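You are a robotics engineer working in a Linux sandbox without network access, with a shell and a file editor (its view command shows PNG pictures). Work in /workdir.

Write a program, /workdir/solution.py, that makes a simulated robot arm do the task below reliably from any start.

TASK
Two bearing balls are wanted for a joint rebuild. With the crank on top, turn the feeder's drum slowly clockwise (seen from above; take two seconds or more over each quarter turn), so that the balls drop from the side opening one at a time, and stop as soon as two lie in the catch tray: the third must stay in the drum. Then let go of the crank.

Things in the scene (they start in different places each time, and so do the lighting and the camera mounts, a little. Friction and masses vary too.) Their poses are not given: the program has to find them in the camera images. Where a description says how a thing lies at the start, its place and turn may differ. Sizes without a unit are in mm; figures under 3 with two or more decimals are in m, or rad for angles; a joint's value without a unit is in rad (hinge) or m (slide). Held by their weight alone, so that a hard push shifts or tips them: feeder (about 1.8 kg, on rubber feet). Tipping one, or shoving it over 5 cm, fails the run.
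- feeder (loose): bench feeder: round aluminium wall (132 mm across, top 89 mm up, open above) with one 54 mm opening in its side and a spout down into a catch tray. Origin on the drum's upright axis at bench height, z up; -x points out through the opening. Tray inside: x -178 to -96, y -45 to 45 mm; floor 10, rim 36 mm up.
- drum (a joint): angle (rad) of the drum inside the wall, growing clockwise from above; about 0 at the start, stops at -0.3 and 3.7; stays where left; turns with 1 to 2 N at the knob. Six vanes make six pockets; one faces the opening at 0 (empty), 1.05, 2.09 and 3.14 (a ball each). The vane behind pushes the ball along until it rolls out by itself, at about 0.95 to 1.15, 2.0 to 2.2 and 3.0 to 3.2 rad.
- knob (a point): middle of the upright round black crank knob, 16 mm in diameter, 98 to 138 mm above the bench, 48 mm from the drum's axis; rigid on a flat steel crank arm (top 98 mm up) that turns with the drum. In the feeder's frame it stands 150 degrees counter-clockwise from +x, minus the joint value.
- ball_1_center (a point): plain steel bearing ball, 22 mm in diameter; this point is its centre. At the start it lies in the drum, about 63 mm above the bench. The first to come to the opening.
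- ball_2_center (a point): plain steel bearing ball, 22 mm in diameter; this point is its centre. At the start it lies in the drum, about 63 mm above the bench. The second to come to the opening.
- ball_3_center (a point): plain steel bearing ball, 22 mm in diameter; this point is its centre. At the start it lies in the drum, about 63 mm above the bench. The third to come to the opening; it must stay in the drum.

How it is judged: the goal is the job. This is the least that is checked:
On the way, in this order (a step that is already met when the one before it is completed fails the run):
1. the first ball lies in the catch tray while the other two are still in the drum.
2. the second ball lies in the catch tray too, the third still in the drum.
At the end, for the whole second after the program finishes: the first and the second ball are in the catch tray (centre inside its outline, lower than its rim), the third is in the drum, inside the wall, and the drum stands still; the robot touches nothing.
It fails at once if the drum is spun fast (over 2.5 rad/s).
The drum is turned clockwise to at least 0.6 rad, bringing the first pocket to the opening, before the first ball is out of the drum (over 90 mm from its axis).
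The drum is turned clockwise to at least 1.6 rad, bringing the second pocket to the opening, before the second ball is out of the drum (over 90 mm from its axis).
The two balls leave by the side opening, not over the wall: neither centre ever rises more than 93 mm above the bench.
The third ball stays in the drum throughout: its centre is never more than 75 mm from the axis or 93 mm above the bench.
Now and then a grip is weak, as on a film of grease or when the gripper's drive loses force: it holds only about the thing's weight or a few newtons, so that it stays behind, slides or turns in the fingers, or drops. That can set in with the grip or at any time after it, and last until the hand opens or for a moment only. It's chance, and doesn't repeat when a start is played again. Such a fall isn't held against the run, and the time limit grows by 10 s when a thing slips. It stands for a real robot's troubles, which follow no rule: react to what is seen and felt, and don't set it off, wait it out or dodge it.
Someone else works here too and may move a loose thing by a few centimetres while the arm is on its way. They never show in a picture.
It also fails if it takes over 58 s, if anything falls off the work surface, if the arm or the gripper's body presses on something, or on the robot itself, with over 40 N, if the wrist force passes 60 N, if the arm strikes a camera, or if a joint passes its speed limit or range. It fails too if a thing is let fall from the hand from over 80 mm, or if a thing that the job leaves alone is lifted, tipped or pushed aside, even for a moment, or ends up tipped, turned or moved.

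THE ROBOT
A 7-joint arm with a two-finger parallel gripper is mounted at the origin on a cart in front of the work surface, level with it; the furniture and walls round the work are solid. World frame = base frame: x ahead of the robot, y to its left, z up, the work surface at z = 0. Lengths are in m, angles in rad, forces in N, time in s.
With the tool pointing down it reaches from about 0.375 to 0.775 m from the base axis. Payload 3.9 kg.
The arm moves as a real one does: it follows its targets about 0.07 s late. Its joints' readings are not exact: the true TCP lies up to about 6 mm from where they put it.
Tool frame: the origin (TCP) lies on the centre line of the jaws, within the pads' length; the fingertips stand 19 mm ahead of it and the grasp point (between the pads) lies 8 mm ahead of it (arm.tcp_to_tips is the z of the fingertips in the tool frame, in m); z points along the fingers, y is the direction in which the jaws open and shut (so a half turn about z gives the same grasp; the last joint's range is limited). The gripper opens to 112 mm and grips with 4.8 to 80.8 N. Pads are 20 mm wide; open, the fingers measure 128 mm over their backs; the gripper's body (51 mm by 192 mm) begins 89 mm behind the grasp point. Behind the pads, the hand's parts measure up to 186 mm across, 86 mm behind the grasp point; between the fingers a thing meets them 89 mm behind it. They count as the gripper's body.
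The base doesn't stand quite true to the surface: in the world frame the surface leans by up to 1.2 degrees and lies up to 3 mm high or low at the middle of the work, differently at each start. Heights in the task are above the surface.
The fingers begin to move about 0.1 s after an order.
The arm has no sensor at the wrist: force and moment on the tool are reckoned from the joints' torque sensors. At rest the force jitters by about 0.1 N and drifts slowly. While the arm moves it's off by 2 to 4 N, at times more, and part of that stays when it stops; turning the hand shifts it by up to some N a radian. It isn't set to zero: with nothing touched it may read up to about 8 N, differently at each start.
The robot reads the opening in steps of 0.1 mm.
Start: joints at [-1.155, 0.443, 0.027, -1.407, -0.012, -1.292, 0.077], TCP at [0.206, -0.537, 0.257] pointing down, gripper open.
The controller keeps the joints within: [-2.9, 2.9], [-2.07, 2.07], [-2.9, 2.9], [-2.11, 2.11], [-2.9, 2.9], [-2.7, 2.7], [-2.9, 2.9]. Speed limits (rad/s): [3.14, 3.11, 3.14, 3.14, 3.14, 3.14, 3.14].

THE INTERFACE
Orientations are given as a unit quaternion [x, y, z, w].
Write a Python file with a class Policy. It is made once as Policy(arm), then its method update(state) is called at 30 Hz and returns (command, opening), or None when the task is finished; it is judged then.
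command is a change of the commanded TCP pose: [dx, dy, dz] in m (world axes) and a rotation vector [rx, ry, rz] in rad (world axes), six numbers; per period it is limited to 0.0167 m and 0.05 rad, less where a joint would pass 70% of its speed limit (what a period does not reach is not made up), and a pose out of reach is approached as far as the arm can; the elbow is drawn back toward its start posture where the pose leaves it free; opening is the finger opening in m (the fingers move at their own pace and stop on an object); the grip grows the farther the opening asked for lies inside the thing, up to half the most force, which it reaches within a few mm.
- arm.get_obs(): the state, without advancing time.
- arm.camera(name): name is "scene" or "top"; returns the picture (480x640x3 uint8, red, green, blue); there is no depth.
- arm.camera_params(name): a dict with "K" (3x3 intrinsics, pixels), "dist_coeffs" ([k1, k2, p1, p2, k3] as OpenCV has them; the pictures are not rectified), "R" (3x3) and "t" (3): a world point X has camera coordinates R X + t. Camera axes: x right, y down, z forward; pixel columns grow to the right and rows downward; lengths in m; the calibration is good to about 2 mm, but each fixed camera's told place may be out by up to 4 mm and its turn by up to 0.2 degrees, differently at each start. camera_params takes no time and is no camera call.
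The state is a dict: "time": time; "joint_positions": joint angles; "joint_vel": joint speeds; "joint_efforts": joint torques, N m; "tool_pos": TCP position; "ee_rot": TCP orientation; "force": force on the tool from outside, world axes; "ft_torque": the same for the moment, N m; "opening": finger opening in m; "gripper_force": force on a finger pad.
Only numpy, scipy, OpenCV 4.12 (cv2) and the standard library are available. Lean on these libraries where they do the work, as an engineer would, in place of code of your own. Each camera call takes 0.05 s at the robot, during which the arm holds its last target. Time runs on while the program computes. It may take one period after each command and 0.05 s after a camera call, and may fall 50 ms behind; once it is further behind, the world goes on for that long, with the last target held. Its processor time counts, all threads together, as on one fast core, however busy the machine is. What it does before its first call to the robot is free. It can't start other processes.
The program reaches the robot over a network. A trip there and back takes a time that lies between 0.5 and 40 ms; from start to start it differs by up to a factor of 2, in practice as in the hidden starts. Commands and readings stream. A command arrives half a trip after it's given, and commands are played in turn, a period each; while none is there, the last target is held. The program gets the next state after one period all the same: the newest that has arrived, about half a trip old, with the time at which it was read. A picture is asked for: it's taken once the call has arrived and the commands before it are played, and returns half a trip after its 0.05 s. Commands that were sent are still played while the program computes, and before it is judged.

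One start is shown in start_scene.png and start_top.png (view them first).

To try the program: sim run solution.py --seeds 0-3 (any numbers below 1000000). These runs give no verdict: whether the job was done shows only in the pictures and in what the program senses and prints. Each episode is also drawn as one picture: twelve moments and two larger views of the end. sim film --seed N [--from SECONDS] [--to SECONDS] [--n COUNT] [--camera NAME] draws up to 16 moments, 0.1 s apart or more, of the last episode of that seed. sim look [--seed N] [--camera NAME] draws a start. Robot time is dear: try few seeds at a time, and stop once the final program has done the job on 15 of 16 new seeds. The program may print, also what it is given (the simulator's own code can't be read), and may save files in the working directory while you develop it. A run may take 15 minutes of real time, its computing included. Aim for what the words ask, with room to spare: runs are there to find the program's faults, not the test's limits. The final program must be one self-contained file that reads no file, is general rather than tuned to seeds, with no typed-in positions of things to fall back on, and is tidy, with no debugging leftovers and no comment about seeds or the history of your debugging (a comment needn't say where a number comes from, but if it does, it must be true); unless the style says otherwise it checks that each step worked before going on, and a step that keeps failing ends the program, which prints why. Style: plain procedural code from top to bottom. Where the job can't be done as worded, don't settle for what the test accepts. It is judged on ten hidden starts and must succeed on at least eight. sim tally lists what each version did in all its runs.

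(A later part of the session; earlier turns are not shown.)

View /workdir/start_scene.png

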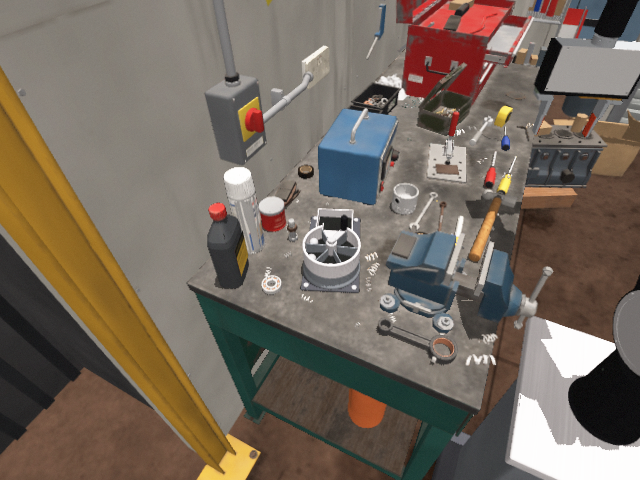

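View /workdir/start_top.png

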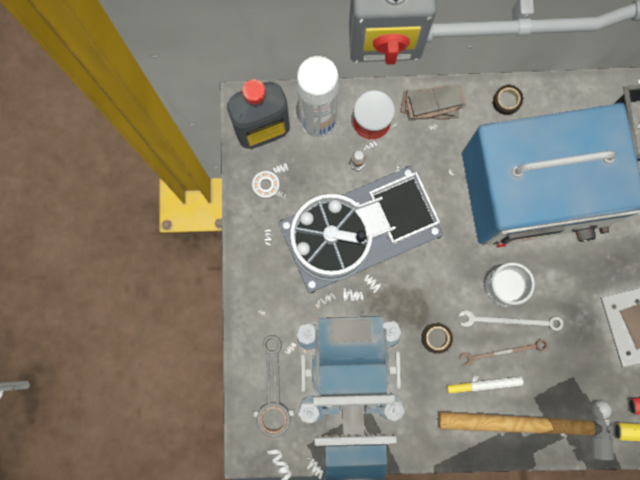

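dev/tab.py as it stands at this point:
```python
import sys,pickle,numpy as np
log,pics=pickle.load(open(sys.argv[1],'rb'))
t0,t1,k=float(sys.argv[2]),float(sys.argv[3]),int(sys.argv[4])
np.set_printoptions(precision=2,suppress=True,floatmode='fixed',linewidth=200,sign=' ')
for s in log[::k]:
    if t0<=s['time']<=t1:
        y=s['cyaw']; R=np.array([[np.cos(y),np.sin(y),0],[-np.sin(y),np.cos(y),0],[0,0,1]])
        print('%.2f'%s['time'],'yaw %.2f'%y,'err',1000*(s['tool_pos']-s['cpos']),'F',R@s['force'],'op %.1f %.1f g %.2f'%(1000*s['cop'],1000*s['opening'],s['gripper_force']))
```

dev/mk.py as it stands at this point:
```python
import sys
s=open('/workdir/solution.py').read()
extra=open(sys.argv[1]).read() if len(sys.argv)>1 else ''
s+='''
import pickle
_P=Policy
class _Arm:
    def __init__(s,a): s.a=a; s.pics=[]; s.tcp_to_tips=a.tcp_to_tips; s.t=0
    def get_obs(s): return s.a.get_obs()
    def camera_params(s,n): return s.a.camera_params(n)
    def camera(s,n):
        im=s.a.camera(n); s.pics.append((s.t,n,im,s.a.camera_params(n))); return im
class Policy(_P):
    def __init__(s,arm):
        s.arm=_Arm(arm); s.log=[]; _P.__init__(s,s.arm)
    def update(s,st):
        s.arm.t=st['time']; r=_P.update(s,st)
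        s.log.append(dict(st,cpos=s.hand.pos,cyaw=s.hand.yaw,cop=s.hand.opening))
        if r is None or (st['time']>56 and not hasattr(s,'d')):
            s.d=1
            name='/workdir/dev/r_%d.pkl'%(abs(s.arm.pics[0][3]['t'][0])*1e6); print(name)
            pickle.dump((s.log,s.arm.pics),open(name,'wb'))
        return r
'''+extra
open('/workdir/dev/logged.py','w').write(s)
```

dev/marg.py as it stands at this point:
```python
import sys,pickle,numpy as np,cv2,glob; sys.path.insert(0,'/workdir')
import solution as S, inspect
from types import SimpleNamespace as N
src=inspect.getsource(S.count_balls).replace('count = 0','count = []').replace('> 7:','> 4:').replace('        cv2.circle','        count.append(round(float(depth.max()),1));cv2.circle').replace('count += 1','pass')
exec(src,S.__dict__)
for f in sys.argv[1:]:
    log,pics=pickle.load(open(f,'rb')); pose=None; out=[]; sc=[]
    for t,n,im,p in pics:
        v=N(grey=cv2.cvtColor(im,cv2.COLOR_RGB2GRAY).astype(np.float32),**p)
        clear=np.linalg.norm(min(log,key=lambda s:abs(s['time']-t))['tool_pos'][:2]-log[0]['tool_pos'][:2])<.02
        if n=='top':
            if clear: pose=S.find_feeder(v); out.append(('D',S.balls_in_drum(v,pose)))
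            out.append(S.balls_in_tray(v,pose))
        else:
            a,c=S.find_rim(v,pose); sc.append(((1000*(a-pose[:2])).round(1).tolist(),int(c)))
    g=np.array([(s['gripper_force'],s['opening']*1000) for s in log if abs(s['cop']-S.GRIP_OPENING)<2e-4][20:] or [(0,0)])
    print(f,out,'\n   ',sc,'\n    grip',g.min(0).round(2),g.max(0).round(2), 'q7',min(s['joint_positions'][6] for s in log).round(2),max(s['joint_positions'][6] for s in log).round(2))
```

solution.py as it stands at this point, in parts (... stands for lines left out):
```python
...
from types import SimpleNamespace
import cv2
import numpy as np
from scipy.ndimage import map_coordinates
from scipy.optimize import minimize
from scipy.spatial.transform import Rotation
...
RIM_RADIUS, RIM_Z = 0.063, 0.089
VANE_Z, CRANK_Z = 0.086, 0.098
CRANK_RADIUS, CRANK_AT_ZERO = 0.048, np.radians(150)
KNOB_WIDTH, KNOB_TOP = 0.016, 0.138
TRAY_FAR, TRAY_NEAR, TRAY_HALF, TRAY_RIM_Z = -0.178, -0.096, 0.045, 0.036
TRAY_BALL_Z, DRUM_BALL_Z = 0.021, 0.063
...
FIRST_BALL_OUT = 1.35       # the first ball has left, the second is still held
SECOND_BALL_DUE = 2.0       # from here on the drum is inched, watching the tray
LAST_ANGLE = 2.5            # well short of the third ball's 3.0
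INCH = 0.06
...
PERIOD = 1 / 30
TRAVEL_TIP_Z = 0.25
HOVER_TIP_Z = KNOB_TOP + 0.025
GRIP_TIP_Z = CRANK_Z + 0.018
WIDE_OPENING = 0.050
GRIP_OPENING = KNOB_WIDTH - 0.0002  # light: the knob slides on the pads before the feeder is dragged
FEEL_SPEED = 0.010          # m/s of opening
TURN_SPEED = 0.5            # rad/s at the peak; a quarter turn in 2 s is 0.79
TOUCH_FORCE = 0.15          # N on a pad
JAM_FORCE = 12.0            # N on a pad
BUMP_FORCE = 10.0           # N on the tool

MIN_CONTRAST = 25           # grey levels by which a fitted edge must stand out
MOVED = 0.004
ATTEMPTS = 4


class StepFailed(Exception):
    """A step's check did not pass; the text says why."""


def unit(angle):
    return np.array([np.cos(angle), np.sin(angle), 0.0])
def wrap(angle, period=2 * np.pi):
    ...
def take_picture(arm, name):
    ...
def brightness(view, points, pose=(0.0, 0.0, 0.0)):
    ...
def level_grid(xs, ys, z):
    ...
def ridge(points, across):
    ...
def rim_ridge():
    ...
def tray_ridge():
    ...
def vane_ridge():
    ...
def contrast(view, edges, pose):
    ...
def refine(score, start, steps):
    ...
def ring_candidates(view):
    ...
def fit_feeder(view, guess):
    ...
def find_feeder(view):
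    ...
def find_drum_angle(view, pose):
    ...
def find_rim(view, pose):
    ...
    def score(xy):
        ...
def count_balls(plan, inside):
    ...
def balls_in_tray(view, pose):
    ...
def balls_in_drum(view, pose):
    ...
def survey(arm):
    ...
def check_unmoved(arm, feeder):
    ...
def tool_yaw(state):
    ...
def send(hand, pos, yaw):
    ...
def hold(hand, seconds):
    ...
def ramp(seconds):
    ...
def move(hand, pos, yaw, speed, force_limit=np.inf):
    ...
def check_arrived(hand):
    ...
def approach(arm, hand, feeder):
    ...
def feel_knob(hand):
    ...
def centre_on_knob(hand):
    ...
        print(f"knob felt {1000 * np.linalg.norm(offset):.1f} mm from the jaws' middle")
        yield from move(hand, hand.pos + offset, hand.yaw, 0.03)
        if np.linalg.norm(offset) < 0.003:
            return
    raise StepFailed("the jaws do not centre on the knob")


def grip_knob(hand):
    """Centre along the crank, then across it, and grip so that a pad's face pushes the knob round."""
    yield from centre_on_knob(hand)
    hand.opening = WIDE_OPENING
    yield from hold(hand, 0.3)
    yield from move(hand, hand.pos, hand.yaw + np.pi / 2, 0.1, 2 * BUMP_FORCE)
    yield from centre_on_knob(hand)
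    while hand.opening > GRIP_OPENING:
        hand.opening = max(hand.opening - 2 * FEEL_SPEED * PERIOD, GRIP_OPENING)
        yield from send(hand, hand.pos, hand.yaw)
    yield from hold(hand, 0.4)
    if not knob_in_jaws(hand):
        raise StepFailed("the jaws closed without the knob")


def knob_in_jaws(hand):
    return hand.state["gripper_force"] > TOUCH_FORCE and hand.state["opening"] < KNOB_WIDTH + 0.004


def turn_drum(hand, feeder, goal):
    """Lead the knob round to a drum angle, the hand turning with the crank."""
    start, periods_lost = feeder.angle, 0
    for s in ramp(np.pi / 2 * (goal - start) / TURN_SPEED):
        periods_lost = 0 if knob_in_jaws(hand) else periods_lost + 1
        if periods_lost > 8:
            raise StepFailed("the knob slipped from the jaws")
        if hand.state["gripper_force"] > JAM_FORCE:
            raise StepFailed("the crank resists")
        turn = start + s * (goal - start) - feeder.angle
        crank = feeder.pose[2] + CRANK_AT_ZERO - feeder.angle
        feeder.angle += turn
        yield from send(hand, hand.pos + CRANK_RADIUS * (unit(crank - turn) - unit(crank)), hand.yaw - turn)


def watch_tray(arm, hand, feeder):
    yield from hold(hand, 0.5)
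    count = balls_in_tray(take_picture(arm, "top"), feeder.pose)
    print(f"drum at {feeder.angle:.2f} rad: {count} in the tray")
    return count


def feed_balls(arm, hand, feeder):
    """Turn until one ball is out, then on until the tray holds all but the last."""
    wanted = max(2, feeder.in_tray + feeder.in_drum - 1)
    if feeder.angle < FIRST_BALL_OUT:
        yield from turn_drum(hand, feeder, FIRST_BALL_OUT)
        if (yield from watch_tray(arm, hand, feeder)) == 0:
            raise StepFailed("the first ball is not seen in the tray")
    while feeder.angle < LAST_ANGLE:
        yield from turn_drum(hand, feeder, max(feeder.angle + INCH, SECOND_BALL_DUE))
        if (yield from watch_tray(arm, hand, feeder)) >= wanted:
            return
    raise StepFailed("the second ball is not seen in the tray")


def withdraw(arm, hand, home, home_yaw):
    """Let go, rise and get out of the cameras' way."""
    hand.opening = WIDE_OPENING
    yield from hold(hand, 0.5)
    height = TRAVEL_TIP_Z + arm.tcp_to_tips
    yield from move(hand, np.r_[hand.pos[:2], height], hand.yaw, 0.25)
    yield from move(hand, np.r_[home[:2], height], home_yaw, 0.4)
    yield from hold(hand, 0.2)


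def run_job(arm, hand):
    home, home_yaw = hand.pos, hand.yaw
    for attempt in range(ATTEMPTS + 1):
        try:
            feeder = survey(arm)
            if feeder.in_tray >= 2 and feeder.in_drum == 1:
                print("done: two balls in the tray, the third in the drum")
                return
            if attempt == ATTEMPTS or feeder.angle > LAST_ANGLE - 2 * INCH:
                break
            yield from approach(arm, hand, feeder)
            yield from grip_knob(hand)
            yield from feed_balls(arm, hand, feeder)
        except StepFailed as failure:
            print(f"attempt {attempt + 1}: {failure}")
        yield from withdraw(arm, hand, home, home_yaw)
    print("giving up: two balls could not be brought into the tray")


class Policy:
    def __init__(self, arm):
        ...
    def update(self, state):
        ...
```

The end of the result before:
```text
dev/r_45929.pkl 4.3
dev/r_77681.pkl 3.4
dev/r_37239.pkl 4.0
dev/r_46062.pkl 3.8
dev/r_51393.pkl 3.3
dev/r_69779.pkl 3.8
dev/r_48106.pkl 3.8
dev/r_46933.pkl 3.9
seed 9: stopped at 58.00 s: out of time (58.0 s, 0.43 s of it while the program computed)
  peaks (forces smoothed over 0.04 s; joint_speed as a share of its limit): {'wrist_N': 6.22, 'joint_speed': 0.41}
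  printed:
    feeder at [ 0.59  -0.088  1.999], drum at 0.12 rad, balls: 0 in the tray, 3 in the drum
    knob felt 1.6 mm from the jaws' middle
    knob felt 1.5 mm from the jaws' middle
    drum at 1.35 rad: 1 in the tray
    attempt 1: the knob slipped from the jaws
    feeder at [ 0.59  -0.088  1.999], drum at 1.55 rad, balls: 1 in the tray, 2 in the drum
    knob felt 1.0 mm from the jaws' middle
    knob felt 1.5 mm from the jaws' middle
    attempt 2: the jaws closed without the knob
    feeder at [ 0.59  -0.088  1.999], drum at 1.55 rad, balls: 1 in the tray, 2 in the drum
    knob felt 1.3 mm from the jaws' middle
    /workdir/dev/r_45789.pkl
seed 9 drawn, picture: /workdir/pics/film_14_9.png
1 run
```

```bash
cd /workdir; python3 dev/tab.py dev/r_45789.pkl 20.5 21.8 2;echo; python3 dev/tab.py dev/r_45789.pkl 38 44 1 | grep -B8 -A16 -m1 'op 15.8'
```

```text
20.56 yaw 0.06 err [ 0.50 -3.44  0.65] F [-4.45  1.66 -0.01] op 15.8 15.8 g 1.48
20.62 yaw 0.04 err [ 0.66 -4.42  0.66] F [-3.22  1.61 -0.14] op 15.8 15.8 g 1.23
20.69 yaw 0.01 err [ 0.78 -4.62  0.60] F [-3.74 -0.05  0.87] op 15.8 15.8 g 1.45
20.76 yaw -0.01 err [ 0.81 -4.31  0.54] F [-4.11 -0.70  0.54] op 15.8 15.8 g 1.62
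20.82 yaw -0.04 err [ 0.68 -4.66  0.62] F [-2.97 -0.89 -3.31] op 15.8 15.8 g 1.53
20.89 yaw -0.07 err [ 0.59 -4.69  0.79] F [-2.15 -0.54 -3.36] op 15.8 15.8 g 1.58
20.96 yaw -0.10 err [ 0.51 -4.72  1.01] F [-2.65 -1.17 -3.93] op 15.8 15.8 g 1.61
21.02 yaw -0.13 err [ 0.50 -4.65  1.25] F [-1.45  1.32 -1.00] op 15.8 17.9 g 0.00
21.09 yaw -0.17 err [ 0.34 -4.27  1.46] F [-2.27  1.78 -2.10] op 15.8 24.5 g 0.00
21.16 yaw -0.20 err [ 0.02 -4.16  1.69] F [-2.26  1.47 -2.21] op 15.8 28.7 g 0.00
21.23 yaw -0.23 err [-0.38 -4.11  1.96] F [-2.41  1.40 -2.02] op 15.8 29.7 g 0.00
21.29 yaw -0.25 err [-0.64 -3.47  2.22] F [-1.32 -0.38 -2.24] op 50.0 29.9 g 0.55
21.36 yaw -0.25 err [-0.74 -2.22  2.49] F [-0.90  0.51 -1.37] op 50.0 30.0 g 0.53
21.43 yaw -0.25 err [-0.63 -1.60  2.58] F [-2.09  1.68 -1.08] op 50.0 30.1 g 0.05
21.49 yaw -0.25 err [-0.17 -1.62  2.86] F [-1.49  1.78 -0.84] op 50.0 35.1 g 0.00
21.56 yaw -0.25 err [ 0.18 -1.64  3.06] F [-1.88  1.34 -1.38] op 50.0 42.6 g 0.00
21.62 yaw -0.25 err [ 0.49 -0.57  2.74] F [-1.88  1.45 -1.23] op 50.0 48.0 g 0.00
21.69 yaw -0.25 err [ 0.82  1.35  1.96] F [-2.43  1.89 -1.17] op 50.0 49.5 g 0.00
21.76 yaw -0.25 err [ 1.12  1.98  1.42] F [-2.45  1.62 -1.28] op 50.0 49.8 g 0.00

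40.32 yaw -0.08 err [-0.08 -1.55  0.61] F [-2.30  2.02 -0.34] op 20.9 20.9 g 0.00
40.35 yaw -0.08 err [-0.05 -1.17  0.59] F [-2.37  2.06  0.11] op 20.3 20.9 g 0.00
40.38 yaw -0.08 err [-0.01 -0.80  0.60] F [-2.53  2.47 -0.01] op 19.6 20.9 g 0.00
40.42 yaw -0.08 err [ 0.00 -0.45  0.60] F [-2.55  2.21  0.10] op 18.9 20.9 g 0.00
40.45 yaw -0.08 err [ 0.07 -0.27  0.63] F [-2.28  2.01  0.34] op 18.3 20.9 g 0.00
40.48 yaw -0.08 err [ 0.06 -0.16  0.61] F [-2.36  1.83  0.20] op 17.6 20.8 g 0.00
40.52 yaw -0.08 err [ 0.09 -0.18  0.64] F [-2.23  1.78  0.00] op 16.9 20.4 g 0.00
40.55 yaw -0.08 err [ 0.09 -0.20  0.62] F [-2.00  1.91  0.15] op 16.3 19.9 g 0.00
40.58 yaw -0.08 err [ 0.07 -0.28  0.62] F [-2.01  2.01  0.06] op 15.8 19.3 g 0.00
40.62 yaw -0.08 err [ 0.08 -0.31  0.62] F [-2.07  1.87  0.33] op 15.8 18.7 g 0.00
40.65 yaw -0.08 err [ 0.08 -0.31  0.61] F [-2.10  1.66 -0.03] op 15.8 18.0 g 0.00
40.68 yaw -0.08 err [ 0.07 -0.31  0.61] F [-2.08  1.93  0.04] op 15.8 17.4 g 0.00
40.72 yaw -0.08 err [ 0.09 -0.35  0.62] F [-1.98  1.95 -0.05] op 15.8 17.0 g 0.00
40.75 yaw -0.08 err [ 0.07 -0.32  0.61] F [-1.78  1.87 -0.11] op 15.8 18.9 g 0.00
40.78 yaw -0.08 err [ 0.10 -0.34  0.60] F [-1.87  1.86  0.07] op 15.8 22.0 g 0.00
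40.82 yaw -0.08 err [ 0.10 -0.34  0.61] F [-1.96  1.90 -0.02] op 15.8 25.5 g 0.00
40.85 yaw -0.08 err [ 0.12 -0.32  0.61] F [-1.88  1.94 -0.08] op 15.8 27.8 g 0.00
40.88 yaw -0.08 err [ 0.13 -0.35  0.61] F [-2.14  1.76 -0.11] op 15.8 28.9 g 0.00
40.92 yaw -0.08 err [ 0.12 -0.33  0.61] F [-1.77  2.04  0.02] op 15.8 29.2 g 0.00
40.95 yaw -0.08 err [ 0.14 -0.32  0.61] F [-1.78  1.63 -0.09] op 15.8 27.7 g 0.00
40.98 yaw -0.08 err [ 0.13 -0.35  0.60] F [-2.22  1.69 -0.04] op 15.8 24.8 g 0.00
41.02 yaw -0.08 err [ 0.13 -0.34  0.61] F [-2.15  1.99 -0.22] op 50.0 21.3 g 0.00
41.05 yaw -0.08 err [ 0.14 -0.32  0.61] F [-2.09  1.57 -0.00] op 50.0 18.5 g 0.00
41.08 yaw -0.08 err [ 0.17 -0.32  0.63] F [-1.79  1.67 -0.04] op 50.0 17.1 g 0.00
41.12 yaw -0.08 err [ 0.16 -0.35  0.61] F [-1.77  1.69 -0.07] op 50.0 16.5 g 0.00
```

```bash
cd /workdir; python3 - <<'E'
s=open('solution.py').read()
a=s.index("def grip_knob("); b=s.index("def watch_tray(")
s=s[:a]+'''def knob_in_jaws(hand):
    return hand.state["gripper_force"] > TOUCH_FORCE and hand.state["opening"] < KNOB_WIDTH + 0.004


def close_on_knob(hand):
    for _ in range(2):
        hand.opening = hand.state["opening"] + 0.003
        yield from hold(hand, 0.2)
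        while hand.opening > GRIP_OPENING:
            hand.opening = max(hand.opening - 2 * FEEL_SPEED * PERIOD, GRIP_OPENING)
            yield from send(hand, hand.pos, hand.yaw)
        yield from hold(hand, 0.4)
        if knob_in_jaws(hand):
            return
    raise StepFailed("the jaws close without the knob")


def grip_knob(hand):
    """Centre along the crank, then across it, and grip so that a pad's face pushes the knob round."""
    yield from centre_on_knob(hand)
    hand.opening = WIDE_OPENING
    yield from hold(hand, 0.3)
    yield from move(hand, hand.pos, hand.yaw + np.pi / 2, 0.1, 2 * BUMP_FORCE)
    yield from centre_on_knob(hand)
    yield from close_on_knob(hand)


def lead_knob(hand, feeder, goal):
    """Move round to a drum angle, the hand turning with the crank; False if the grip fails on the way."""
    start, periods_lost = feeder.angle, 0
    for s in ramp(np.pi / 2 * (goal - start) / TURN_SPEED):
        periods_lost = 0 if knob_in_jaws(hand) else periods_lost + 1
        if periods_lost > 4:
            return False
        if hand.state["gripper_force"] > JAM_FORCE:
            raise StepFailed("the crank resists")
        turn = start + s * (goal - start) - feeder.angle
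        crank = feeder.pose[2] + CRANK_AT_ZERO - feeder.angle
        feeder.angle += turn
        yield from send(hand, hand.pos + CRANK_RADIUS * (unit(crank - turn) - unit(crank)), hand.yaw - turn)
    return True


def turn_drum(hand, feeder, goal):
    for _ in range(3):
        if (yield from lead_knob(hand, feeder, goal)):
            return
        print(f"grip lost at {feeder.angle:.2f} rad; gripping again")
        yield from close_on_knob(hand)
    raise StepFailed("the knob keeps slipping from the jaws")


'''+s[b:]
s=s.replace("ATTEMPTS = 4\n","ATTEMPTS = 4\nLATEST_START = 45.0         # s; a later attempt could not be finished in time\n")
s=s.replace('''            if attempt == ATTEMPTS or feeder.angle > LAST_ANGLE - 2 * INCH:
                break
''','''            if feeder.angle > LAST_ANGLE - 2 * INCH:
                print("giving up: the ball count is wrong, and turning on would risk the third ball")
                return
            if attempt == ATTEMPTS or hand.state["time"] > LATEST_START:
                break
''').replace('"giving up: two balls could not be brought into the tray"','"giving up: no attempts or time left after the failures above"')
open('solution.py','w').write(s)
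E
cat > dev/x2.py <<'E'
_Q=Policy
_feed=feed_balls
_watch=watch_tray
_n=[0]
def watch_tray(arm,hand,feeder):
    c=yield from _watch(arm,hand,feeder)
    _n[0]+=1
    if _n[0]==1: raise StepFailed("injected")
    return c
class Policy(_Q):
    def update(s,st):
        r=_Q.update(s,st)
        if r is not None and r[1]==GRIP_OPENING:
            s.n=getattr(s,'n',0)+1
            if 60<s.n<70: return r[0],0.03
        return r
E
python3 dev/mk.py dev/x2.py; sim run dev/logged.py --seeds 9; cat solution.py
```

```text
seed 9: ran (50.08 s, 0.47 s of it while the program computed)
  peaks (forces smoothed over 0.04 s; joint_speed as a share of its limit): {'wrist_N': 5.96, 'joint_speed': 0.41}
  printed:
    feeder at [ 0.59  -0.088  1.999], drum at 0.12 rad, balls: 0 in the tray, 3 in the drum
    knob felt 1.6 mm from the jaws' middle
    knob felt 1.5 mm from the jaws' middle
    grip lost at 0.72 rad; gripping again
    drum at 1.35 rad: 1 in the tray
    attempt 1: injected
    feeder at [ 0.59  -0.088  1.999], drum at 1.38 rad, balls: 1 in the tray, 2 in the drum
    knob felt 0.8 mm from the jaws' middle
    knob felt 1.5 mm from the jaws' middle
    drum at 2.00 rad: 2 in the tray
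    feeder at [ 0.59  -0.088  1.999], drum at 2.04 rad, balls: 2 in the tray, 1 in the drum
    done: two balls in the tray, the third in the drum
    /workdir/dev/r_45789.pkl
seed 9 drawn, picture: /workdir/pics/film_15_9.png
1 run
"""Crank two bearing balls out of a drum feeder into its catch tray.

The top camera finds the feeder and the crank, the jaws feel for the knob, and
the hand leads the knob round its circle while the camera watches the tray.
A feeder pose is (x, y, yaw) in the world; lengths are in m, angles in rad.
"""
from types import SimpleNamespace

import cv2
import numpy as np
from scipy.ndimage import map_coordinates
from scipy.optimize import minimize
from scipy.spatial.transform import Rotation

# The feeder, in its own frame.
RIM_RADIUS, RIM_Z = 0.063, 0.089
VANE_Z, CRANK_Z = 0.086, 0.098
CRANK_RADIUS, CRANK_AT_ZERO = 0.048, np.radians(150)
KNOB_WIDTH, KNOB_TOP = 0.016, 0.138
TRAY_FAR, TRAY_NEAR, TRAY_HALF, TRAY_RIM_Z = -0.178, -0.096, 0.045, 0.036
TRAY_BALL_Z, DRUM_BALL_Z = 0.021, 0.063

# Drum angles.
FIRST_BALL_OUT = 1.35       # the first ball has left, the second is still held
SECOND_BALL_DUE = 2.0       # from here on the drum is inched, watching the tray
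LAST_ANGLE = 2.5            # well short of the third ball's 3.0
INCH = 0.06

# The hand.
PERIOD = 1 / 30
TRAVEL_TIP_Z = 0.25
HOVER_TIP_Z = KNOB_TOP + 0.025
GRIP_TIP_Z = CRANK_Z + 0.018
WIDE_OPENING = 0.050
GRIP_OPENING = KNOB_WIDTH - 0.0002  # light: the knob slides on the pads before the feeder is dragged
FEEL_SPEED = 0.010          # m/s of opening
TURN_SPEED = 0.5            # rad/s at the peak; a quarter turn in 2 s is 0.79
TOUCH_FORCE = 0.15          # N on a pad
JAM_FORCE = 12.0            # N on a pad
BUMP_FORCE = 10.0           # N on the tool

MIN_CONTRAST = 25           # grey levels by which a fitted edge must stand out
MOVED = 0.004
ATTEMPTS = 4
LATEST_START = 45.0         # s; a later attempt could not be finished in time


class StepFailed(Exception):
    """A step's check did not pass; the text says why."""


def unit(angle):
    return np.array([np.cos(angle), np.sin(angle), 0.0])


def wrap(angle, period=2 * np.pi):
    return (angle + period / 2) % period - period / 2


# ---------------------------------------------------------------- seeing

def take_picture(arm, name):
    grey = cv2.cvtColor(arm.camera(name), cv2.COLOR_RGB2GRAY).astype(np.float32)
    return SimpleNamespace(grey=grey, **arm.camera_params(name))


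def brightness(view, points, pose=(0.0, 0.0, 0.0)):
    """Grey values at points (..., 3) given in the frame at pose."""
    turn = Rotation.from_euler("z", pose[2]).as_matrix()
    world = points.reshape(-1, 3) @ turn.T + [pose[0], pose[1], 0.0]
    pixels = cv2.projectPoints(world, cv2.Rodrigues(view.R)[0], view.t, view.K, view.dist_coeffs)[0]
    values = map_coordinates(view.grey, pixels[:, 0, ::-1].T, order=1, mode="nearest")
    return values.reshape(points.shape[:-1])


def level_grid(xs, ys, z):
    return np.stack(np.broadcast_arrays(xs[:, None], ys[None, :], z), axis=-1)


def ridge(points, across):
    """A thin bright edge: its points, and those just to either side of them."""
    return np.stack([points, points + 0.005 * across, points - 0.005 * across])


def rim_ridge():
    out = np.array([unit(a) for a in np.radians(np.linspace(-150, 150, 61))])
    return ridge(RIM_RADIUS * out + [0, 0, RIM_Z], out)


def tray_ridge():
    x, y, z = TRAY_FAR - 0.0015, TRAY_HALF + 0.0015, TRAY_RIM_Z
    sides = [ridge(np.linspace([x, s, z], [TRAY_NEAR, s, z], 14), unit(np.pi / 2)) for s in (y, -y)]
    return np.hstack(sides + [ridge(np.linspace([x, -y, z], [x, y, z], 14), unit(0))])


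def vane_ridge():
    radii = np.linspace(0.022, 0.050, 8)[:, None]
    return np.hstack([ridge(radii * unit(a) + [0, 0, VANE_Z], unit(a + np.pi / 2))
                      for a in np.arange(6) * np.pi / 3])


def contrast(view, edges, pose):
    middle, left, right = brightness(view, edges, pose)
    return np.mean(middle - (left + right) / 2)


def refine(score, start, steps):
    """The parameters near start that give the highest score."""
    simplex = np.vstack([np.zeros(len(steps)), np.eye(len(steps))])
    best = minimize(lambda p: -score(start + p * steps), simplex[0], method="Nelder-Mead",
                    options={"initial_simplex": simplex, "xatol": 0.03, "fatol": 0.1})
    return start + best.x * steps


def ring_candidates(view):
    """The places within reach that look most like the wall's bright rim."""
    cell = 0.003
    xs, ys = np.arange(0.25, 0.90, cell), np.arange(-0.55, 0.55, cell)
    plan = brightness(view, level_grid(xs, ys, RIM_Z))
    offsets = np.arange(-26, 27) * cell
    off_rim = np.abs(np.hypot(offsets[:, None], offsets) - RIM_RADIUS)
    on, beside = off_rim < 0.002, (off_rim > 0.004) & (off_rim < 0.009)
    response = cv2.filter2D(plan, -1, on / on.sum() - beside / beside.sum())
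    peaks = np.argwhere(response == cv2.dilate(response, np.ones((11, 11))))
    strongest = np.argsort(-response[tuple(peaks.T)])[:3]
    return [(xs[i], ys[j]) for i, j in peaks[strongest]]


def fit_feeder(view, guess):
    edges = np.hstack([rim_ridge(), tray_ridge()])
    return refine(lambda p: contrast(view, edges, p), np.array(guess), np.array([0.002, 0.002, 0.02]))


def find_feeder(view):
    rim, tray = rim_ridge(), tray_ridge()
    edges = np.hstack([rim, tray])
    guesses = [(x, y, yaw) for x, y in ring_candidates(view) for yaw in np.radians(np.arange(0, 360, 2))]
    pose = fit_feeder(view, max(guesses, key=lambda p: contrast(view, edges, p)))
    if min(contrast(view, rim, pose), contrast(view, tray, pose)) < MIN_CONTRAST:
        raise StepFailed("the feeder is not to be seen")
    return pose


def find_drum_angle(view, pose):
    """The vanes give the angle to a sixth of a turn; the crank lies over one of them."""
    vanes = vane_ridge()
    vane = max(np.radians(np.arange(0, 60, 0.5)), key=lambda a: contrast(view, vanes, (*pose[:2], a)))
    crank_arm = level_grid(np.linspace(0.018, 0.032, 6), np.array([-0.005, 0.005]), CRANK_Z)
    crank = max(vane + np.arange(6) * np.pi / 3,
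                key=lambda a: brightness(view, crank_arm, (*pose[:2], a)).mean())
    if contrast(view, vanes, (*pose[:2], vane)) < MIN_CONTRAST:
        raise StepFailed("the drum's vanes are not to be seen")
    return wrap(pose[2] + CRANK_AT_ZERO - crank - np.pi / 2) + np.pi / 2


def find_rim(view, pose):
    """Where this camera places the drum's axis, and how clearly it sees the rim there."""
    rim = rim_ridge()
    shifts = np.arange(-0.018, 0.019, 0.003)
    starts = [pose[:2] + (dx, dy) for dx in shifts for dy in shifts]

    def score(xy):
        return contrast(view, rim, (*xy, pose[2]))

    axis = refine(score, max(starts, key=score), np.array([0.002, 0.002]))
    return axis, score(axis)


def count_balls(plan, inside):
    """Smooth, ball-sized bright spots on a dark floor, in a plan view with 1 mm cells."""
    wider_than_ball = cv2.getStructuringElement(cv2.MORPH_ELLIPSE, (33, 33))
    spots = cv2.morphologyEx(plan, cv2.MORPH_TOPHAT, wider_than_ball)   # leaves out the hand
    grooves = cv2.morphologyEx(plan, cv2.MORPH_BLACKHAT, np.ones((7, 7)))   # swarf has them
    mask = (spots > 35) & (grooves < 20) & inside
    depth = cv2.distanceTransform(mask.astype(np.uint8), cv2.DIST_L2, cv2.DIST_MASK_PRECISE)
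    count = 0
    while depth.max() > 7:
        cv2.circle(depth, cv2.minMaxLoc(depth)[3], 16, 0, -1)
        count += 1
    return count


def balls_in_tray(view, pose):
    xs, ys = np.arange(TRAY_FAR - 0.04, TRAY_NEAR + 0.04, 0.001), np.arange(-0.085, 0.085, 0.001)
    inside = np.outer((xs > TRAY_FAR) & (xs < TRAY_NEAR), np.abs(ys) < TRAY_HALF)
    return count_balls(brightness(view, level_grid(xs, ys, TRAY_BALL_Z), pose), inside)


def balls_in_drum(view, pose):
    span = np.arange(-0.08, 0.08, 0.001)
    radius = np.hypot(span[:, None], span)
    inside = (radius > 0.036) & (radius < 0.060)
    return count_balls(brightness(view, level_grid(span, span, DRUM_BALL_Z), pose), inside)


def survey(arm):
    """All that the cameras tell of the feeder while the arm is out of their way."""
    top, scene = take_picture(arm, "top"), take_picture(arm, "scene")
    pose = find_feeder(top)
    scene_axis, clearness = find_rim(scene, pose)
    if clearness < MIN_CONTRAST:
        raise StepFailed("the two cameras disagree about the feeder")
    feeder = SimpleNamespace(pose=pose, scene_axis=scene_axis, angle=find_drum_angle(top, pose),
                             in_tray=balls_in_tray(top, pose), in_drum=balls_in_drum(top, pose))
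    print(f"feeder at {pose.round(3)}, drum at {feeder.angle:.2f} rad, "
          f"balls: {feeder.in_tray} in the tray, {feeder.in_drum} in the drum")
    return feeder


def check_unmoved(arm, feeder):
    """The scene camera sees the rim even while the hand is above it."""
    axis, clearness = find_rim(take_picture(arm, "scene"), feeder.pose)
    if clearness < MIN_CONTRAST or np.linalg.norm(axis - feeder.scene_axis) > MOVED:
        raise StepFailed("the feeder has moved")


# ---------------------------------------------------------------- moving
# These are generators that yield one command per period. hand holds the newest
# state and the commanded position, yaw (of the tool's x axis) and opening.

def tool_yaw(state):
    x_axis = Rotation.from_quat(state["ee_rot"]).apply([1, 0, 0])
    return np.arctan2(x_axis[1], x_axis[0])


def send(hand, pos, yaw):
    command = np.r_[pos - hand.pos, 0.0, 0.0, yaw - hand.yaw]
    hand.pos, hand.yaw = np.array(pos), yaw
    yield command, hand.opening


def hold(hand, seconds):
    for _ in range(round(seconds / PERIOD)):
        yield from send(hand, hand.pos, hand.yaw)


def ramp(seconds):
    """Smooth progress from 0 to 1, a value per period; its peak rate is pi/2 of the mean."""
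    steps = int(np.ceil(max(seconds, 0.2) / PERIOD))
    return (1 - np.cos(np.linspace(0, np.pi, steps + 1)[1:])) / 2


def move(hand, pos, yaw, speed, force_limit=np.inf):
    start, start_yaw, rest = hand.pos, hand.yaw, hand.state["force"]
    seconds = np.pi / 2 * max(np.linalg.norm(pos - start) / speed, abs(yaw - start_yaw) / 1.4)
    for s in ramp(seconds):
        yield from send(hand, start + s * (pos - start), start_yaw + s * (yaw - start_yaw))
        if np.linalg.norm(hand.state["force"] - rest) > force_limit:
            raise StepFailed("the hand met something on its way")


def check_arrived(hand):
    """Make up for any part of a long move that the controller left out."""
    pos, yaw = hand.pos, hand.yaw
    for _ in range(3):
        yield from hold(hand, 0.3)
        miss, yaw_miss = pos - hand.state["tool_pos"], wrap(yaw - tool_yaw(hand.state))
        if np.linalg.norm(miss) < 0.004 and abs(yaw_miss) < 0.03:
            return
        hand.pos, hand.yaw = pos - miss, yaw - yaw_miss
        yield from move(hand, pos, yaw, 0.1)
    raise StepFailed("the arm cannot reach the crank")


# ---------------------------------------------------------------- the job

def approach(arm, hand, feeder):
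    """Put the open jaws round the knob, their line along the crank."""
    crank = feeder.pose[2] + CRANK_AT_ZERO - feeder.angle
    axis = (feeder.pose[:2] + feeder.scene_axis) / 2
    knob = np.r_[axis, arm.tcp_to_tips] + CRANK_RADIUS * unit(crank)
    # The last joint is mid-range when the tool's x axis points away from the base.
    half_sweep = (LAST_ANGLE - feeder.angle) / 2
    bearing = np.arctan2(knob[1], knob[0])
    yaw = bearing + wrap(crank - half_sweep - bearing, np.pi) + half_sweep - np.pi / 2

    hand.opening = WIDE_OPENING
    yield from move(hand, knob + [0, 0, TRAVEL_TIP_Z], yaw, 0.4)
    yield from move(hand, knob + [0, 0, HOVER_TIP_Z], yaw, 0.2, BUMP_FORCE)
    yield from check_arrived(hand)
    check_unmoved(arm, feeder)
    yield from move(hand, knob + [0, 0, GRIP_TIP_Z], yaw, 0.06, BUMP_FORCE)
    check_unmoved(arm, feeder)


def feel_knob(hand):
    """Close the jaws until one touches; returns the way from their middle to the knob's."""
    across = unit(hand.yaw + np.pi / 2)
    yield from hold(hand, 0.4)
    free = [hand.state["force"] @ across] * 2
    while hand.state["gripper_force"] < TOUCH_FORCE:
        if hand.opening < KNOB_WIDTH - 0.006:
            raise StepFailed("the knob is not between the jaws")
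        free.append(hand.state["force"] @ across)
        hand.opening -= FEEL_SPEED * PERIOD
        yield from send(hand, hand.pos, hand.yaw)
    gap = max(hand.state["opening"] - KNOB_WIDTH, 0.0)
    # The jaws lag their orders, so they press on a moment longer: the push tells which one touched.
    hand.opening = hand.state["opening"] + 0.002
    pressed = []
    for _ in range(6):
        yield from send(hand, hand.pos, hand.yaw)
        pressed.append(hand.state["force"] @ across)
    return np.sign(np.mean(pressed) - np.mean(free[-7:-1])) * gap / 2 * across


def centre_on_knob(hand):
    for _ in range(3):
        offset = yield from feel_knob(hand)
        print(f"knob felt {1000 * np.linalg.norm(offset):.1f} mm from the jaws' middle")
        yield from move(hand, hand.pos + offset, hand.yaw, 0.03)
        if np.linalg.norm(offset) < 0.003:
            return
    raise StepFailed("the jaws do not centre on the knob")


def knob_in_jaws(hand):
    return hand.state["gripper_force"] > TOUCH_FORCE and hand.state["opening"] < KNOB_WIDTH + 0.004


def close_on_knob(hand):
    for _ in range(2):
        hand.opening = hand.state["opening"] + 0.003
        yield from hold(hand, 0.2)
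        while hand.opening > GRIP_OPENING:
            hand.opening = max(hand.opening - 2 * FEEL_SPEED * PERIOD, GRIP_OPENING)
            yield from send(hand, hand.pos, hand.yaw)
        yield from hold(hand, 0.4)
        if knob_in_jaws(hand):
            return
    raise StepFailed("the jaws close without the knob")


def grip_knob(hand):
    """Centre along the crank, then across it, and grip so that a pad's face pushes the knob round."""
    yield from centre_on_knob(hand)
    hand.opening = WIDE_OPENING
    yield from hold(hand, 0.3)
    yield from move(hand, hand.pos, hand.yaw + np.pi / 2, 0.1, 2 * BUMP_FORCE)
    yield from centre_on_knob(hand)
    yield from close_on_knob(hand)


def lead_knob(hand, feeder, goal):
    """Move round to a drum angle, the hand turning with the crank; False if the grip fails on the way."""
    start, periods_lost = feeder.angle, 0
    for s in ramp(np.pi / 2 * (goal - start) / TURN_SPEED):
        periods_lost = 0 if knob_in_jaws(hand) else periods_lost + 1
        if periods_lost > 4:
            return False
        if hand.state["gripper_force"] > JAM_FORCE:
            raise StepFailed("the crank resists")
        turn = start + s * (goal - start) - feeder.angle
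        crank = feeder.pose[2] + CRANK_AT_ZERO - feeder.angle
        feeder.angle += turn
        yield from send(hand, hand.pos + CRANK_RADIUS * (unit(crank - turn) - unit(crank)), hand.yaw - turn)
    return True


def turn_drum(hand, feeder, goal):
    for _ in range(3):
        if (yield from lead_knob(hand, feeder, goal)):
            return
        print(f"grip lost at {feeder.angle:.2f} rad; gripping again")
        yield from close_on_knob(hand)
    raise StepFailed("the knob keeps slipping from the jaws")


def watch_tray(arm, hand, feeder):
    yield from hold(hand, 0.5)
    count = balls_in_tray(take_picture(arm, "top"), feeder.pose)
    print(f"drum at {feeder.angle:.2f} rad: {count} in the tray")
    return count


def feed_balls(arm, hand, feeder):
    """Turn until one ball is out, then on until the tray holds all but the last."""
    wanted = max(2, feeder.in_tray + feeder.in_drum - 1)
    if feeder.angle < FIRST_BALL_OUT:
        yield from turn_drum(hand, feeder, FIRST_BALL_OUT)
        if (yield from watch_tray(arm, hand, feeder)) == 0:
            raise StepFailed("the first ball is not seen in the tray")
    while feeder.angle < LAST_ANGLE:
        yield from turn_drum(hand, feeder, max(feeder.angle + INCH, SECOND_BALL_DUE))
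        if (yield from watch_tray(arm, hand, feeder)) >= wanted:
            return
    raise StepFailed("the second ball is not seen in the tray")


def withdraw(arm, hand, home, home_yaw):
    """Let go, rise and get out of the cameras' way."""
    hand.opening = WIDE_OPENING
    yield from hold(hand, 0.5)
    height = TRAVEL_TIP_Z + arm.tcp_to_tips
    yield from move(hand, np.r_[hand.pos[:2], height], hand.yaw, 0.25)
    yield from move(hand, np.r_[home[:2], height], home_yaw, 0.4)
    yield from hold(hand, 0.2)


def run_job(arm, hand):
    home, home_yaw = hand.pos, hand.yaw
    for attempt in range(ATTEMPTS + 1):
        try:
            feeder = survey(arm)
            if feeder.in_tray >= 2 and feeder.in_drum == 1:
                print("done: two balls in the tray, the third in the drum")
                return
            if feeder.angle > LAST_ANGLE - 2 * INCH:
                print("giving up: the ball count is wrong, and turning on would risk the third ball")
                return
            if attempt == ATTEMPTS or hand.state["time"] > LATEST_START:
                break
            yield from approach(arm, hand, feeder)
            yield from grip_knob(hand)
            yield from feed_balls(arm, hand, feeder)
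        except StepFailed as failure:
            print(f"attempt {attempt + 1}: {failure}")
        yield from withdraw(arm, hand, home, home_yaw)
    print("giving up: no attempts or time left after the failures above")


class Policy:
    def __init__(self, arm):
        state = arm.get_obs()
        self.hand = SimpleNamespace(state=state, pos=np.array(state["tool_pos"]),
                                    yaw=tool_yaw(state), opening=state["opening"])
        self.commands = run_job(arm, self.hand)

    def update(self, state):
        self.hand.state = state
        return next(self.commands, None)
```

```bash
cd /workdir; cat > dev/tri.py <<'E'
exec(open('dev/rect.py').read().split('c=back')[0])
def tri(a,b):
    (o1,v1),(o2,v2)=ray(d['top'][1],np.array(a)/1.5),ray(d['scene'][1],(np.array(b)-[960,0])/1.5)
    s=np.linalg.lstsq(np.c_[v1,-v2],o2-o1,rcond=None)[0]; return (o1+s[0]*v1).round(3),(o2+s[1]*v2).round(3)
print('can',tri((475,108),(1339,237)));print('bottle',tri((379,129),(1308,286)));print('box handle',tri((773,250),(1514,180)));print('box corner',tri((748,343),(1555,205)))
E
python3 dev/tri.py
```

```bash
cd /workdir; sim run solution.py --seeds 100-107
```

```text
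can (array([ 0.826, -0.071,  0.219]), array([ 0.826, -0.07 ,  0.22 ]))
bottle (array([0.81 , 0.027, 0.206]), array([0.809, 0.026, 0.206]))
box handle (array([ 0.678, -0.366,  0.205]), array([ 0.682, -0.365,  0.205]))
box corner (array([ 0.586, -0.338,  0.201]), array([ 0.595, -0.335,  0.201]))
```

```text
seed 100: ran (32.7 s, 0.3 s of it while the program computed)
  peaks (forces smoothed over 0.04 s; joint_speed as a share of its limit): {'wrist_N': 6.11, 'joint_speed': 0.41}
  printed:
    feeder at [0.613 0.004 1.45 ], drum at 0.03 rad, balls: 0 in the tray, 3 in the drum
    knob felt 5.9 mm from the jaws' middle
    knob felt 0.2 mm from the jaws' middle
    knob felt 4.8 mm from the jaws' middle
    knob felt 0.0 mm from the jaws' middle
    drum at 1.35 rad: 1 in the tray
    drum at 2.00 rad: 2 in the tray
    feeder at [0.613 0.004 1.45 ], drum at 2.06 rad, balls: 2 in the tray, 1 in the drum
    done: two balls in the tray, the third in the drum
seed 101: ran (51.79 s, 0.48 s of it while the program computed)
  peaks (forces smoothed over 0.04 s; joint_speed as a share of its limit): {'wrist_N': 6.23, 'joint_speed': 0.48}
  printed:
    feeder at [ 0.624 -0.01   1.877], drum at -0.17 rad, balls: 0 in the tray, 3 in the drum
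    knob felt 1.1 mm from the jaws' middle
    knob felt 2.1 mm from the jaws' middle
    drum at 1.35 rad: 1 in the tray
    drum at 2.00 rad: 2 in the tray
    feeder at [ 0.624 -0.01   1.877], drum at 2.02 rad, balls: 2 in the tray, 0 in the drum
    knob felt 2.6 mm from the jaws' middle
    knob felt 0.5 mm from the jaws' middle
    drum at 2.08 rad: 2 in the tray
    feeder at [ 0.624 -0.01   1.878], drum at 2.08 rad, balls: 2 in the tray, 0 in the drum
    giving up: no attempts or time left after the failures above
seed 102: ran (29.51 s, 0.3 s of it while the program computed)
  peaks (forces smoothed over 0.04 s; joint_speed as a share of its limit): {'wrist_N': 5.29, 'joint_speed': 0.41}
  printed:
    feeder at [ 0.591 -0.031  1.641], drum at 0.02 rad, balls: 0 in the tray, 3 in the drum
    knob felt 0.2 mm from the jaws' middle
    knob felt 2.1 mm from the jaws' middle
    drum at 1.35 rad: 1 in the tray
    drum at 2.00 rad: 2 in the tray
    feeder at [ 0.591 -0.031  1.641], drum at 2.03 rad, balls: 2 in the tray, 1 in the drum
    done: two balls in the tray, the third in the drum
seed 103: ran (28.59 s, 0.29 s of it while the program computed)
  peaks (forces smoothed over 0.04 s; joint_speed as a share of its limit): {'wrist_N': 4.44, 'joint_speed': 0.41}
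  printed:
    feeder at [ 0.615 -0.11   2.072], drum at 0.19 rad, balls: 0 in the tray, 3 in the drum
    knob felt 0.5 mm from the jaws' middle
    knob felt 1.3 mm from the jaws' middle
    drum at 1.35 rad: 1 in the tray
    drum at 2.00 rad: 2 in the tray
    feeder at [ 0.615 -0.11   2.071], drum at 2.01 rad, balls: 2 in the tray, 1 in the drum
    done: two balls in the tray, the third in the drum
seed 104: ran (30.31 s, 0.33 s of it while the program computed)
  peaks (forces smoothed over 0.04 s; joint_speed as a share of its limit): {'wrist_N': 6.18, 'joint_speed': 0.41}
  printed:
    feeder at [ 0.574 -0.097  1.51 ], drum at 0.12 rad, balls: 0 in the tray, 3 in the drum
    knob felt 3.6 mm from the jaws' middle
    knob felt 0.0 mm from the jaws' middle
    knob felt 0.0 mm from the jaws' middle
    drum at 1.35 rad: 1 in the tray
    drum at 2.00 rad: 2 in the tray
    feeder at [ 0.574 -0.097  1.511], drum at 2.07 rad, balls: 2 in the tray, 1 in the drum
    done: two balls in the tray, the third in the drum
seed 105: ran (31.13 s, 0.34 s of it while the program computed)
  peaks (forces smoothed over 0.04 s; joint_speed as a share of its limit): {'wrist_N': 7.0, 'joint_speed': 0.41}
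  printed:
    feeder at [0.604 0.01  1.796], drum at -0.10 rad, balls: 0 in the tray, 3 in the drum
    knob felt 2.6 mm from the jaws' middle
    knob felt 4.1 mm from the jaws' middle
    knob felt 0.2 mm from the jaws' middle
    drum at 1.35 rad: 1 in the tray
    drum at 2.00 rad: 2 in the tray
    feeder at [0.604 0.01  1.796], drum at 2.08 rad, balls: 2 in the tray, 1 in the drum
    done: two balls in the tray, the third in the drum
seed 106: ran (31.44 s, 0.3 s of it while the program computed)
  peaks (forces smoothed over 0.04 s; joint_speed as a share of its limit): {'wrist_N': 6.65, 'joint_speed': 0.41}
  printed:
    feeder at [ 0.593 -0.033  1.773], drum at -0.13 rad, balls: 0 in the tray, 3 in the drum
    knob felt 4.9 mm from the jaws' middle
    knob felt 0.1 mm from the jaws' middle
    knob felt 1.3 mm from the jaws' middle
    drum at 1.35 rad: 1 in the tray
    drum at 2.00 rad: 2 in the tray
    feeder at [ 0.593 -0.033  1.772], drum at 2.09 rad, balls: 2 in the tray, 1 in the drum
    done: two balls in the tray, the third in the drum
seed 107: ran (31.69 s, 0.32 s of it while the program computed)
  peaks (forces smoothed over 0.04 s; joint_speed as a share of its limit): {'wrist_N': 5.19, 'joint_speed': 0.41}
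  printed:
    feeder at [ 0.613 -0.02   1.97 ], drum at -0.16 rad, balls: 0 in the tray, 3 in the drum
    knob felt 5.3 mm from the jaws' middle
    knob felt 0.1 mm from the jaws' middle
    knob felt 1.5 mm from the jaws' middle
    drum at 1.35 rad: 1 in the tray
    drum at 2.00 rad: 2 in the tray
    feeder at [ 0.613 -0.02   1.97 ], drum at 2.01 rad, balls: 2 in the tray, 1 in the drum
    done: two balls in the tray, the third in the drum
seed 100 drawn, picture: /workdir/pics/film_23_100.png
seed 101 drawn, picture: /workdir/pics/film_23_101.png
seed 102 drawn, picture: /workdir/pics/film_23_102.png
seed 103 drawn, picture: /workdir/pics/film_23_103.png
seed 104 drawn, picture: /workdir/pics/film_23_104.png
seed 105 drawn, picture: /workdir/pics/film_23_105.png
seed 106 drawn, picture: /workdir/pics/film_23_106.png
seed 107 drawn, picture: /workdir/pics/film_23_107.png
8 run
```

```bash
cd /workdir; python3 dev/mk.py <(echo "LATEST_START=20") ; sim run dev/logged.py --seeds 101 | tee dev/out.txt; f=$(grep -o '/workdir/dev/r_.*pkl' dev/out.txt); python3 dev/marg.py $f
cat > dev/dr.py <<'E'
import sys,pickle,numpy as np,cv2; sys.path.insert(0,'/workdir')
import solution as S
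from types import SimpleNamespace as N
log,pics=pickle.load(open(sys.argv[1],'rb')); rows=[]
for t,n,im,p in (pics[0],pics[-2]):
    v=N(grey=cv2.cvtColor(im,cv2.COLOR_RGB2GRAY).astype(np.float32),**p); pose=S.find_feeder(v)
    span=np.arange(-.08,.08,.001); plan=S.brightness(v,S.level_grid(span,span,.063),pose)
    sp=cv2.morphologyEx(plan,cv2.MORPH_TOPHAT,cv2.getStructuringElement(cv2.MORPH_ELLIPSE,(33,33))); gr=cv2.morphologyEx(plan,cv2.MORPH_BLACKHAT,np.ones((7,7)))
    r=np.hypot(span[:,None],span)
    rows.append(np.hstack([plan,sp,gr*4,255*((sp>35)&(gr<20)&(r>.036)&(r<.06))]))
cv2.imwrite('z.png',cv2.resize(np.vstack(rows).clip(0,255).astype(np.uint8),None,fx=3,fy=3))
E
python3 dev/dr.py $f
```

View /workdir/z.png

```text
seed 101: ran (30.32 s, 0.33 s of it while the program computed)
  peaks (forces smoothed over 0.04 s; joint_speed as a share of its limit): {'wrist_N': 4.86, 'joint_speed': 0.41}
  printed:
    feeder at [ 0.624 -0.01   1.877], drum at -0.17 rad, balls: 0 in the tray, 3 in the drum
    knob felt 1.1 mm from the jaws' middle
    knob felt 2.1 mm from the jaws' middle
    drum at 1.35 rad: 1 in the tray
    drum at 2.00 rad: 2 in the tray
    feeder at [ 0.624 -0.01   1.877], drum at 2.02 rad, balls: 2 in the tray, 0 in the drum
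    giving up: no attempts or time left after the failures above
    /workdir/dev/r_79196.pkl
seed 101 drawn, picture: /workdir/pics/film_24_101.png
1 run
/workdir/dev/r_79196.pkl [('D', [10.0, 9.5, 9.1, 4.2, 4.1]), [4.1], [10.0], [10.8, 8.9, 4.1], ('D', [5.0, 4.1]), [10.8, 8.9, 4.1]] 
    [([0.1, 6.6], 97), ([0.0, 6.5], 93), ([0.0, 6.5], 94), ([-0.1, 6.7], 106)] 
    grip [ 0.95 15.79] [ 2.3 15.9] q7 -1.51 0.73
```

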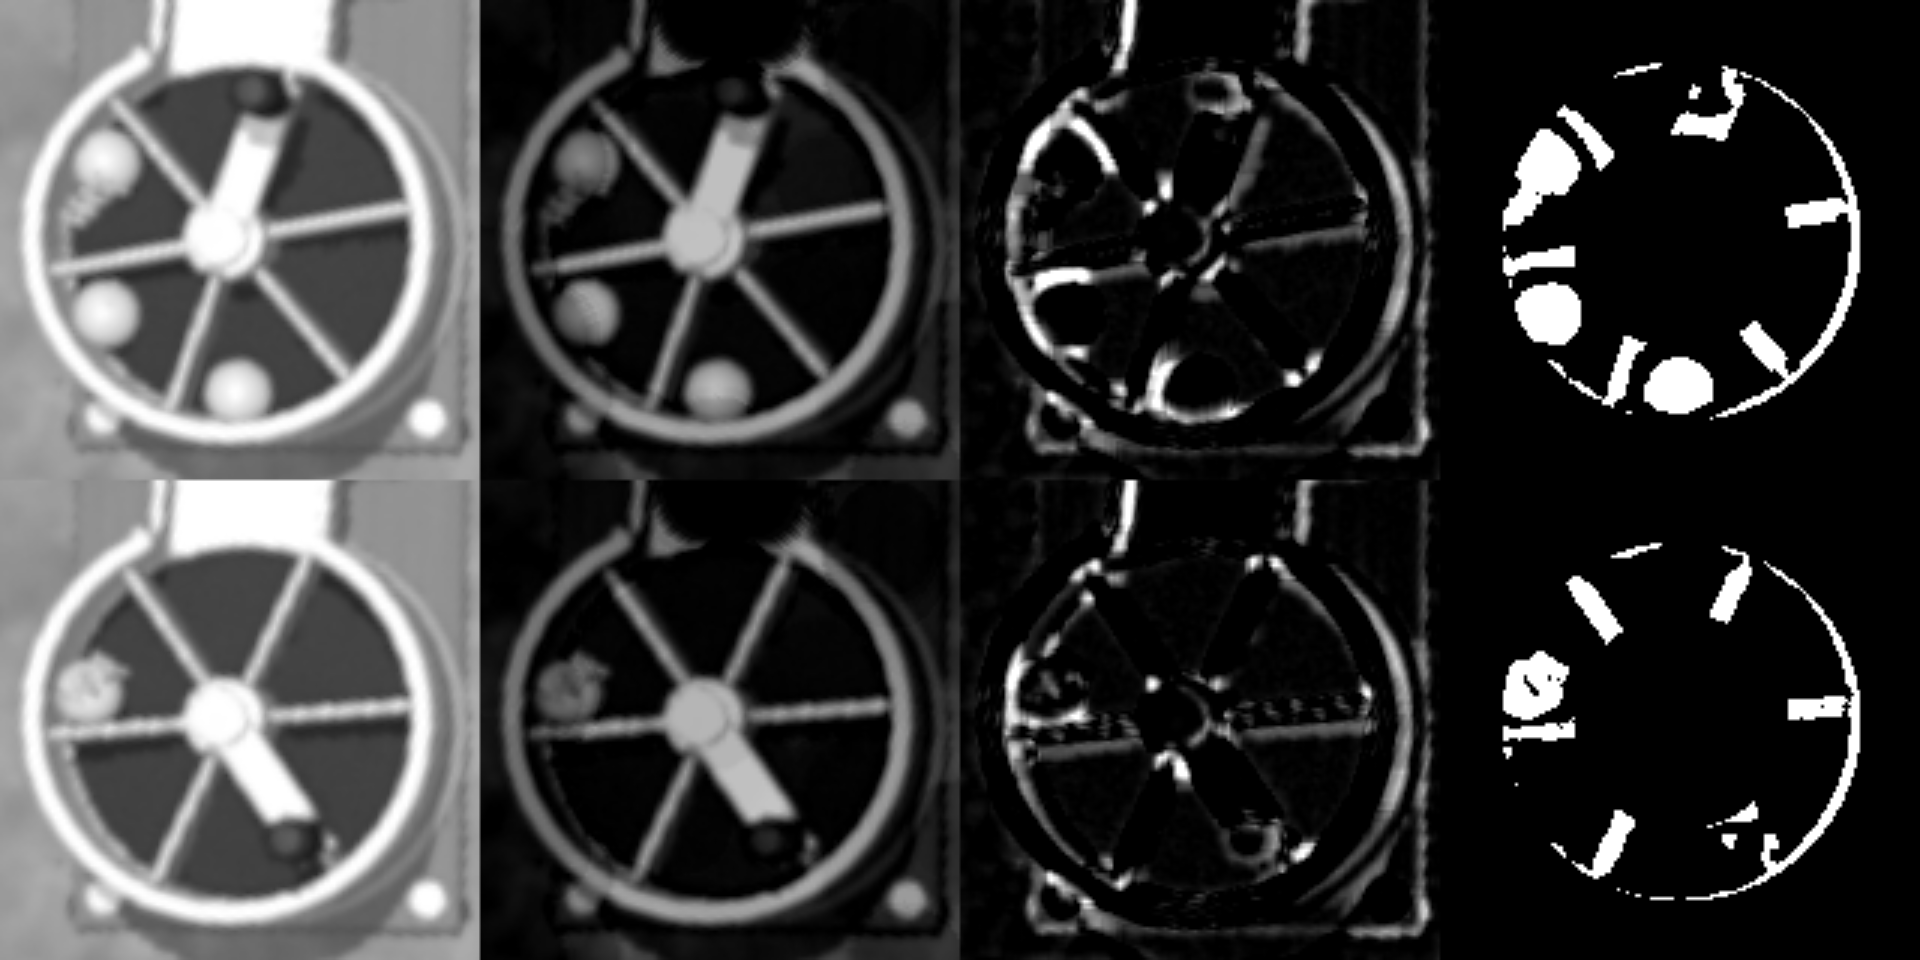

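```bash
cd /workdir; for th in 30 40 50 60; do sed -i -E "s/grooves < [0-9]+/grooves < $th/" solution.py; echo == $th; python3 dev/marg.py dev/r_79196.pkl dev/r_37239.pkl dev/r_48106.pkl dev/r_77681.pkl| grep pkl; done
```

```text
== 30
dev/r_79196.pkl [('D', [10.0, 9.8, 9.1, 4.2, 4.1]), [4.2], [10.8], [10.8, 9.1, 4.2], ('D', [9.1, 4.1]), [10.8, 9.2, 4.2]] 
dev/r_37239.pkl [('D', [10.3, 9.9, 8.9, 5.0, 5.0, 5.0, 4.5, 4.1]), [], [10.0], [11.7, 9.8], ('D', [8.9, 5.0, 4.5, 4.1]), [10.2, 9.5, 4.1]] 
dev/r_48106.pkl [('D', [10.2, 10.0, 9.0, 5.4]), [5.0], [10.8, 4.1], [11.0, 9.4, 5.0], ('D', [9.9]), [11.0, 9.4, 5.0]] 
dev/r_77681.pkl [('D', [9.8, 9.8, 9.2]), [], [10.0], [10.4, 9.8], ('D', [9.8]), [10.4, 9.8]] 
== 40
dev/r_79196.pkl [('D', [10.4, 10.0, 9.1, 4.2, 4.1]), [4.2], [10.8], [11.0, 9.5, 4.2], ('D', [9.2, 4.1]), [10.8, 9.8, 4.2]] 
dev/r_37239.pkl [('D', [10.6, 10.3, 8.9, 5.0, 5.0, 5.0, 4.5, 4.1]), [], [10.4], [11.7, 10.0], ('D', [9.1, 5.0, 4.5, 4.1]), [11.0, 9.8, 4.1]] 
dev/r_48106.pkl [('D', [10.3, 10.2, 9.2, 5.4]), [5.0], [10.8, 4.1], [11.0, 9.8, 5.0], ('D', [9.9]), [11.0, 10.0, 5.0]] 
dev/r_77681.pkl [('D', [9.8, 9.8, 9.8]), [], [10.4], [11.0, 10.2], ('D', [9.8]), [10.6, 10.0]] 
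== 50
dev/r_79196.pkl [('D', [10.4, 10.0, 9.4, 4.2, 4.1, 4.1]), [4.2], [10.8], [11.2, 10.0, 4.2], ('D', [9.2, 4.1]), [11.0, 10.0, 4.2]] 
dev/r_37239.pkl [('D', [10.6, 10.3, 8.9, 5.0, 5.0, 5.0, 4.5, 4.1]), [], [10.6], [11.7, 10.0], ('D', [9.2, 5.0, 4.5, 4.1]), [11.0, 10.0, 4.1]] 
dev/r_48106.pkl [('D', [10.3, 10.2, 10.0, 5.4]), [5.0], [10.8, 4.1], [11.0, 10.3, 5.0], ('D', [10.0]), [11.0, 10.3, 5.0]] 
dev/r_77681.pkl [('D', [9.8, 9.8, 9.8]), [], [10.4], [11.3, 10.3], ('D', [10.0]), [11.3, 10.3]] 
== 60
dev/r_79196.pkl [('D', [10.4, 10.0, 9.4, 4.2, 4.1, 4.1]), [4.2], [10.8], [11.7, 10.0, 4.2], ('D', [9.2, 4.1]), [11.7, 10.2, 4.2]] 
dev/r_37239.pkl [('D', [10.6, 10.3, 8.9, 5.0, 5.0, 5.0, 4.5, 4.1]), [], [11.4], [11.7, 10.6], ('D', [9.2, 5.0, 4.5, 4.1]), [11.2, 11.0, 4.1]] 
dev/r_48106.pkl [('D', [10.3, 10.2, 10.0, 5.4]), [5.0], [10.8, 4.1], [11.7, 10.3, 5.0], ('D', [10.2]), [11.7, 10.3, 5.0]] 
dev/r_77681.pkl [('D', [9.8, 9.8, 9.8]), [], [10.4], [11.3, 10.3], ('D', [10.0]), [11.3, 10.3]]
```

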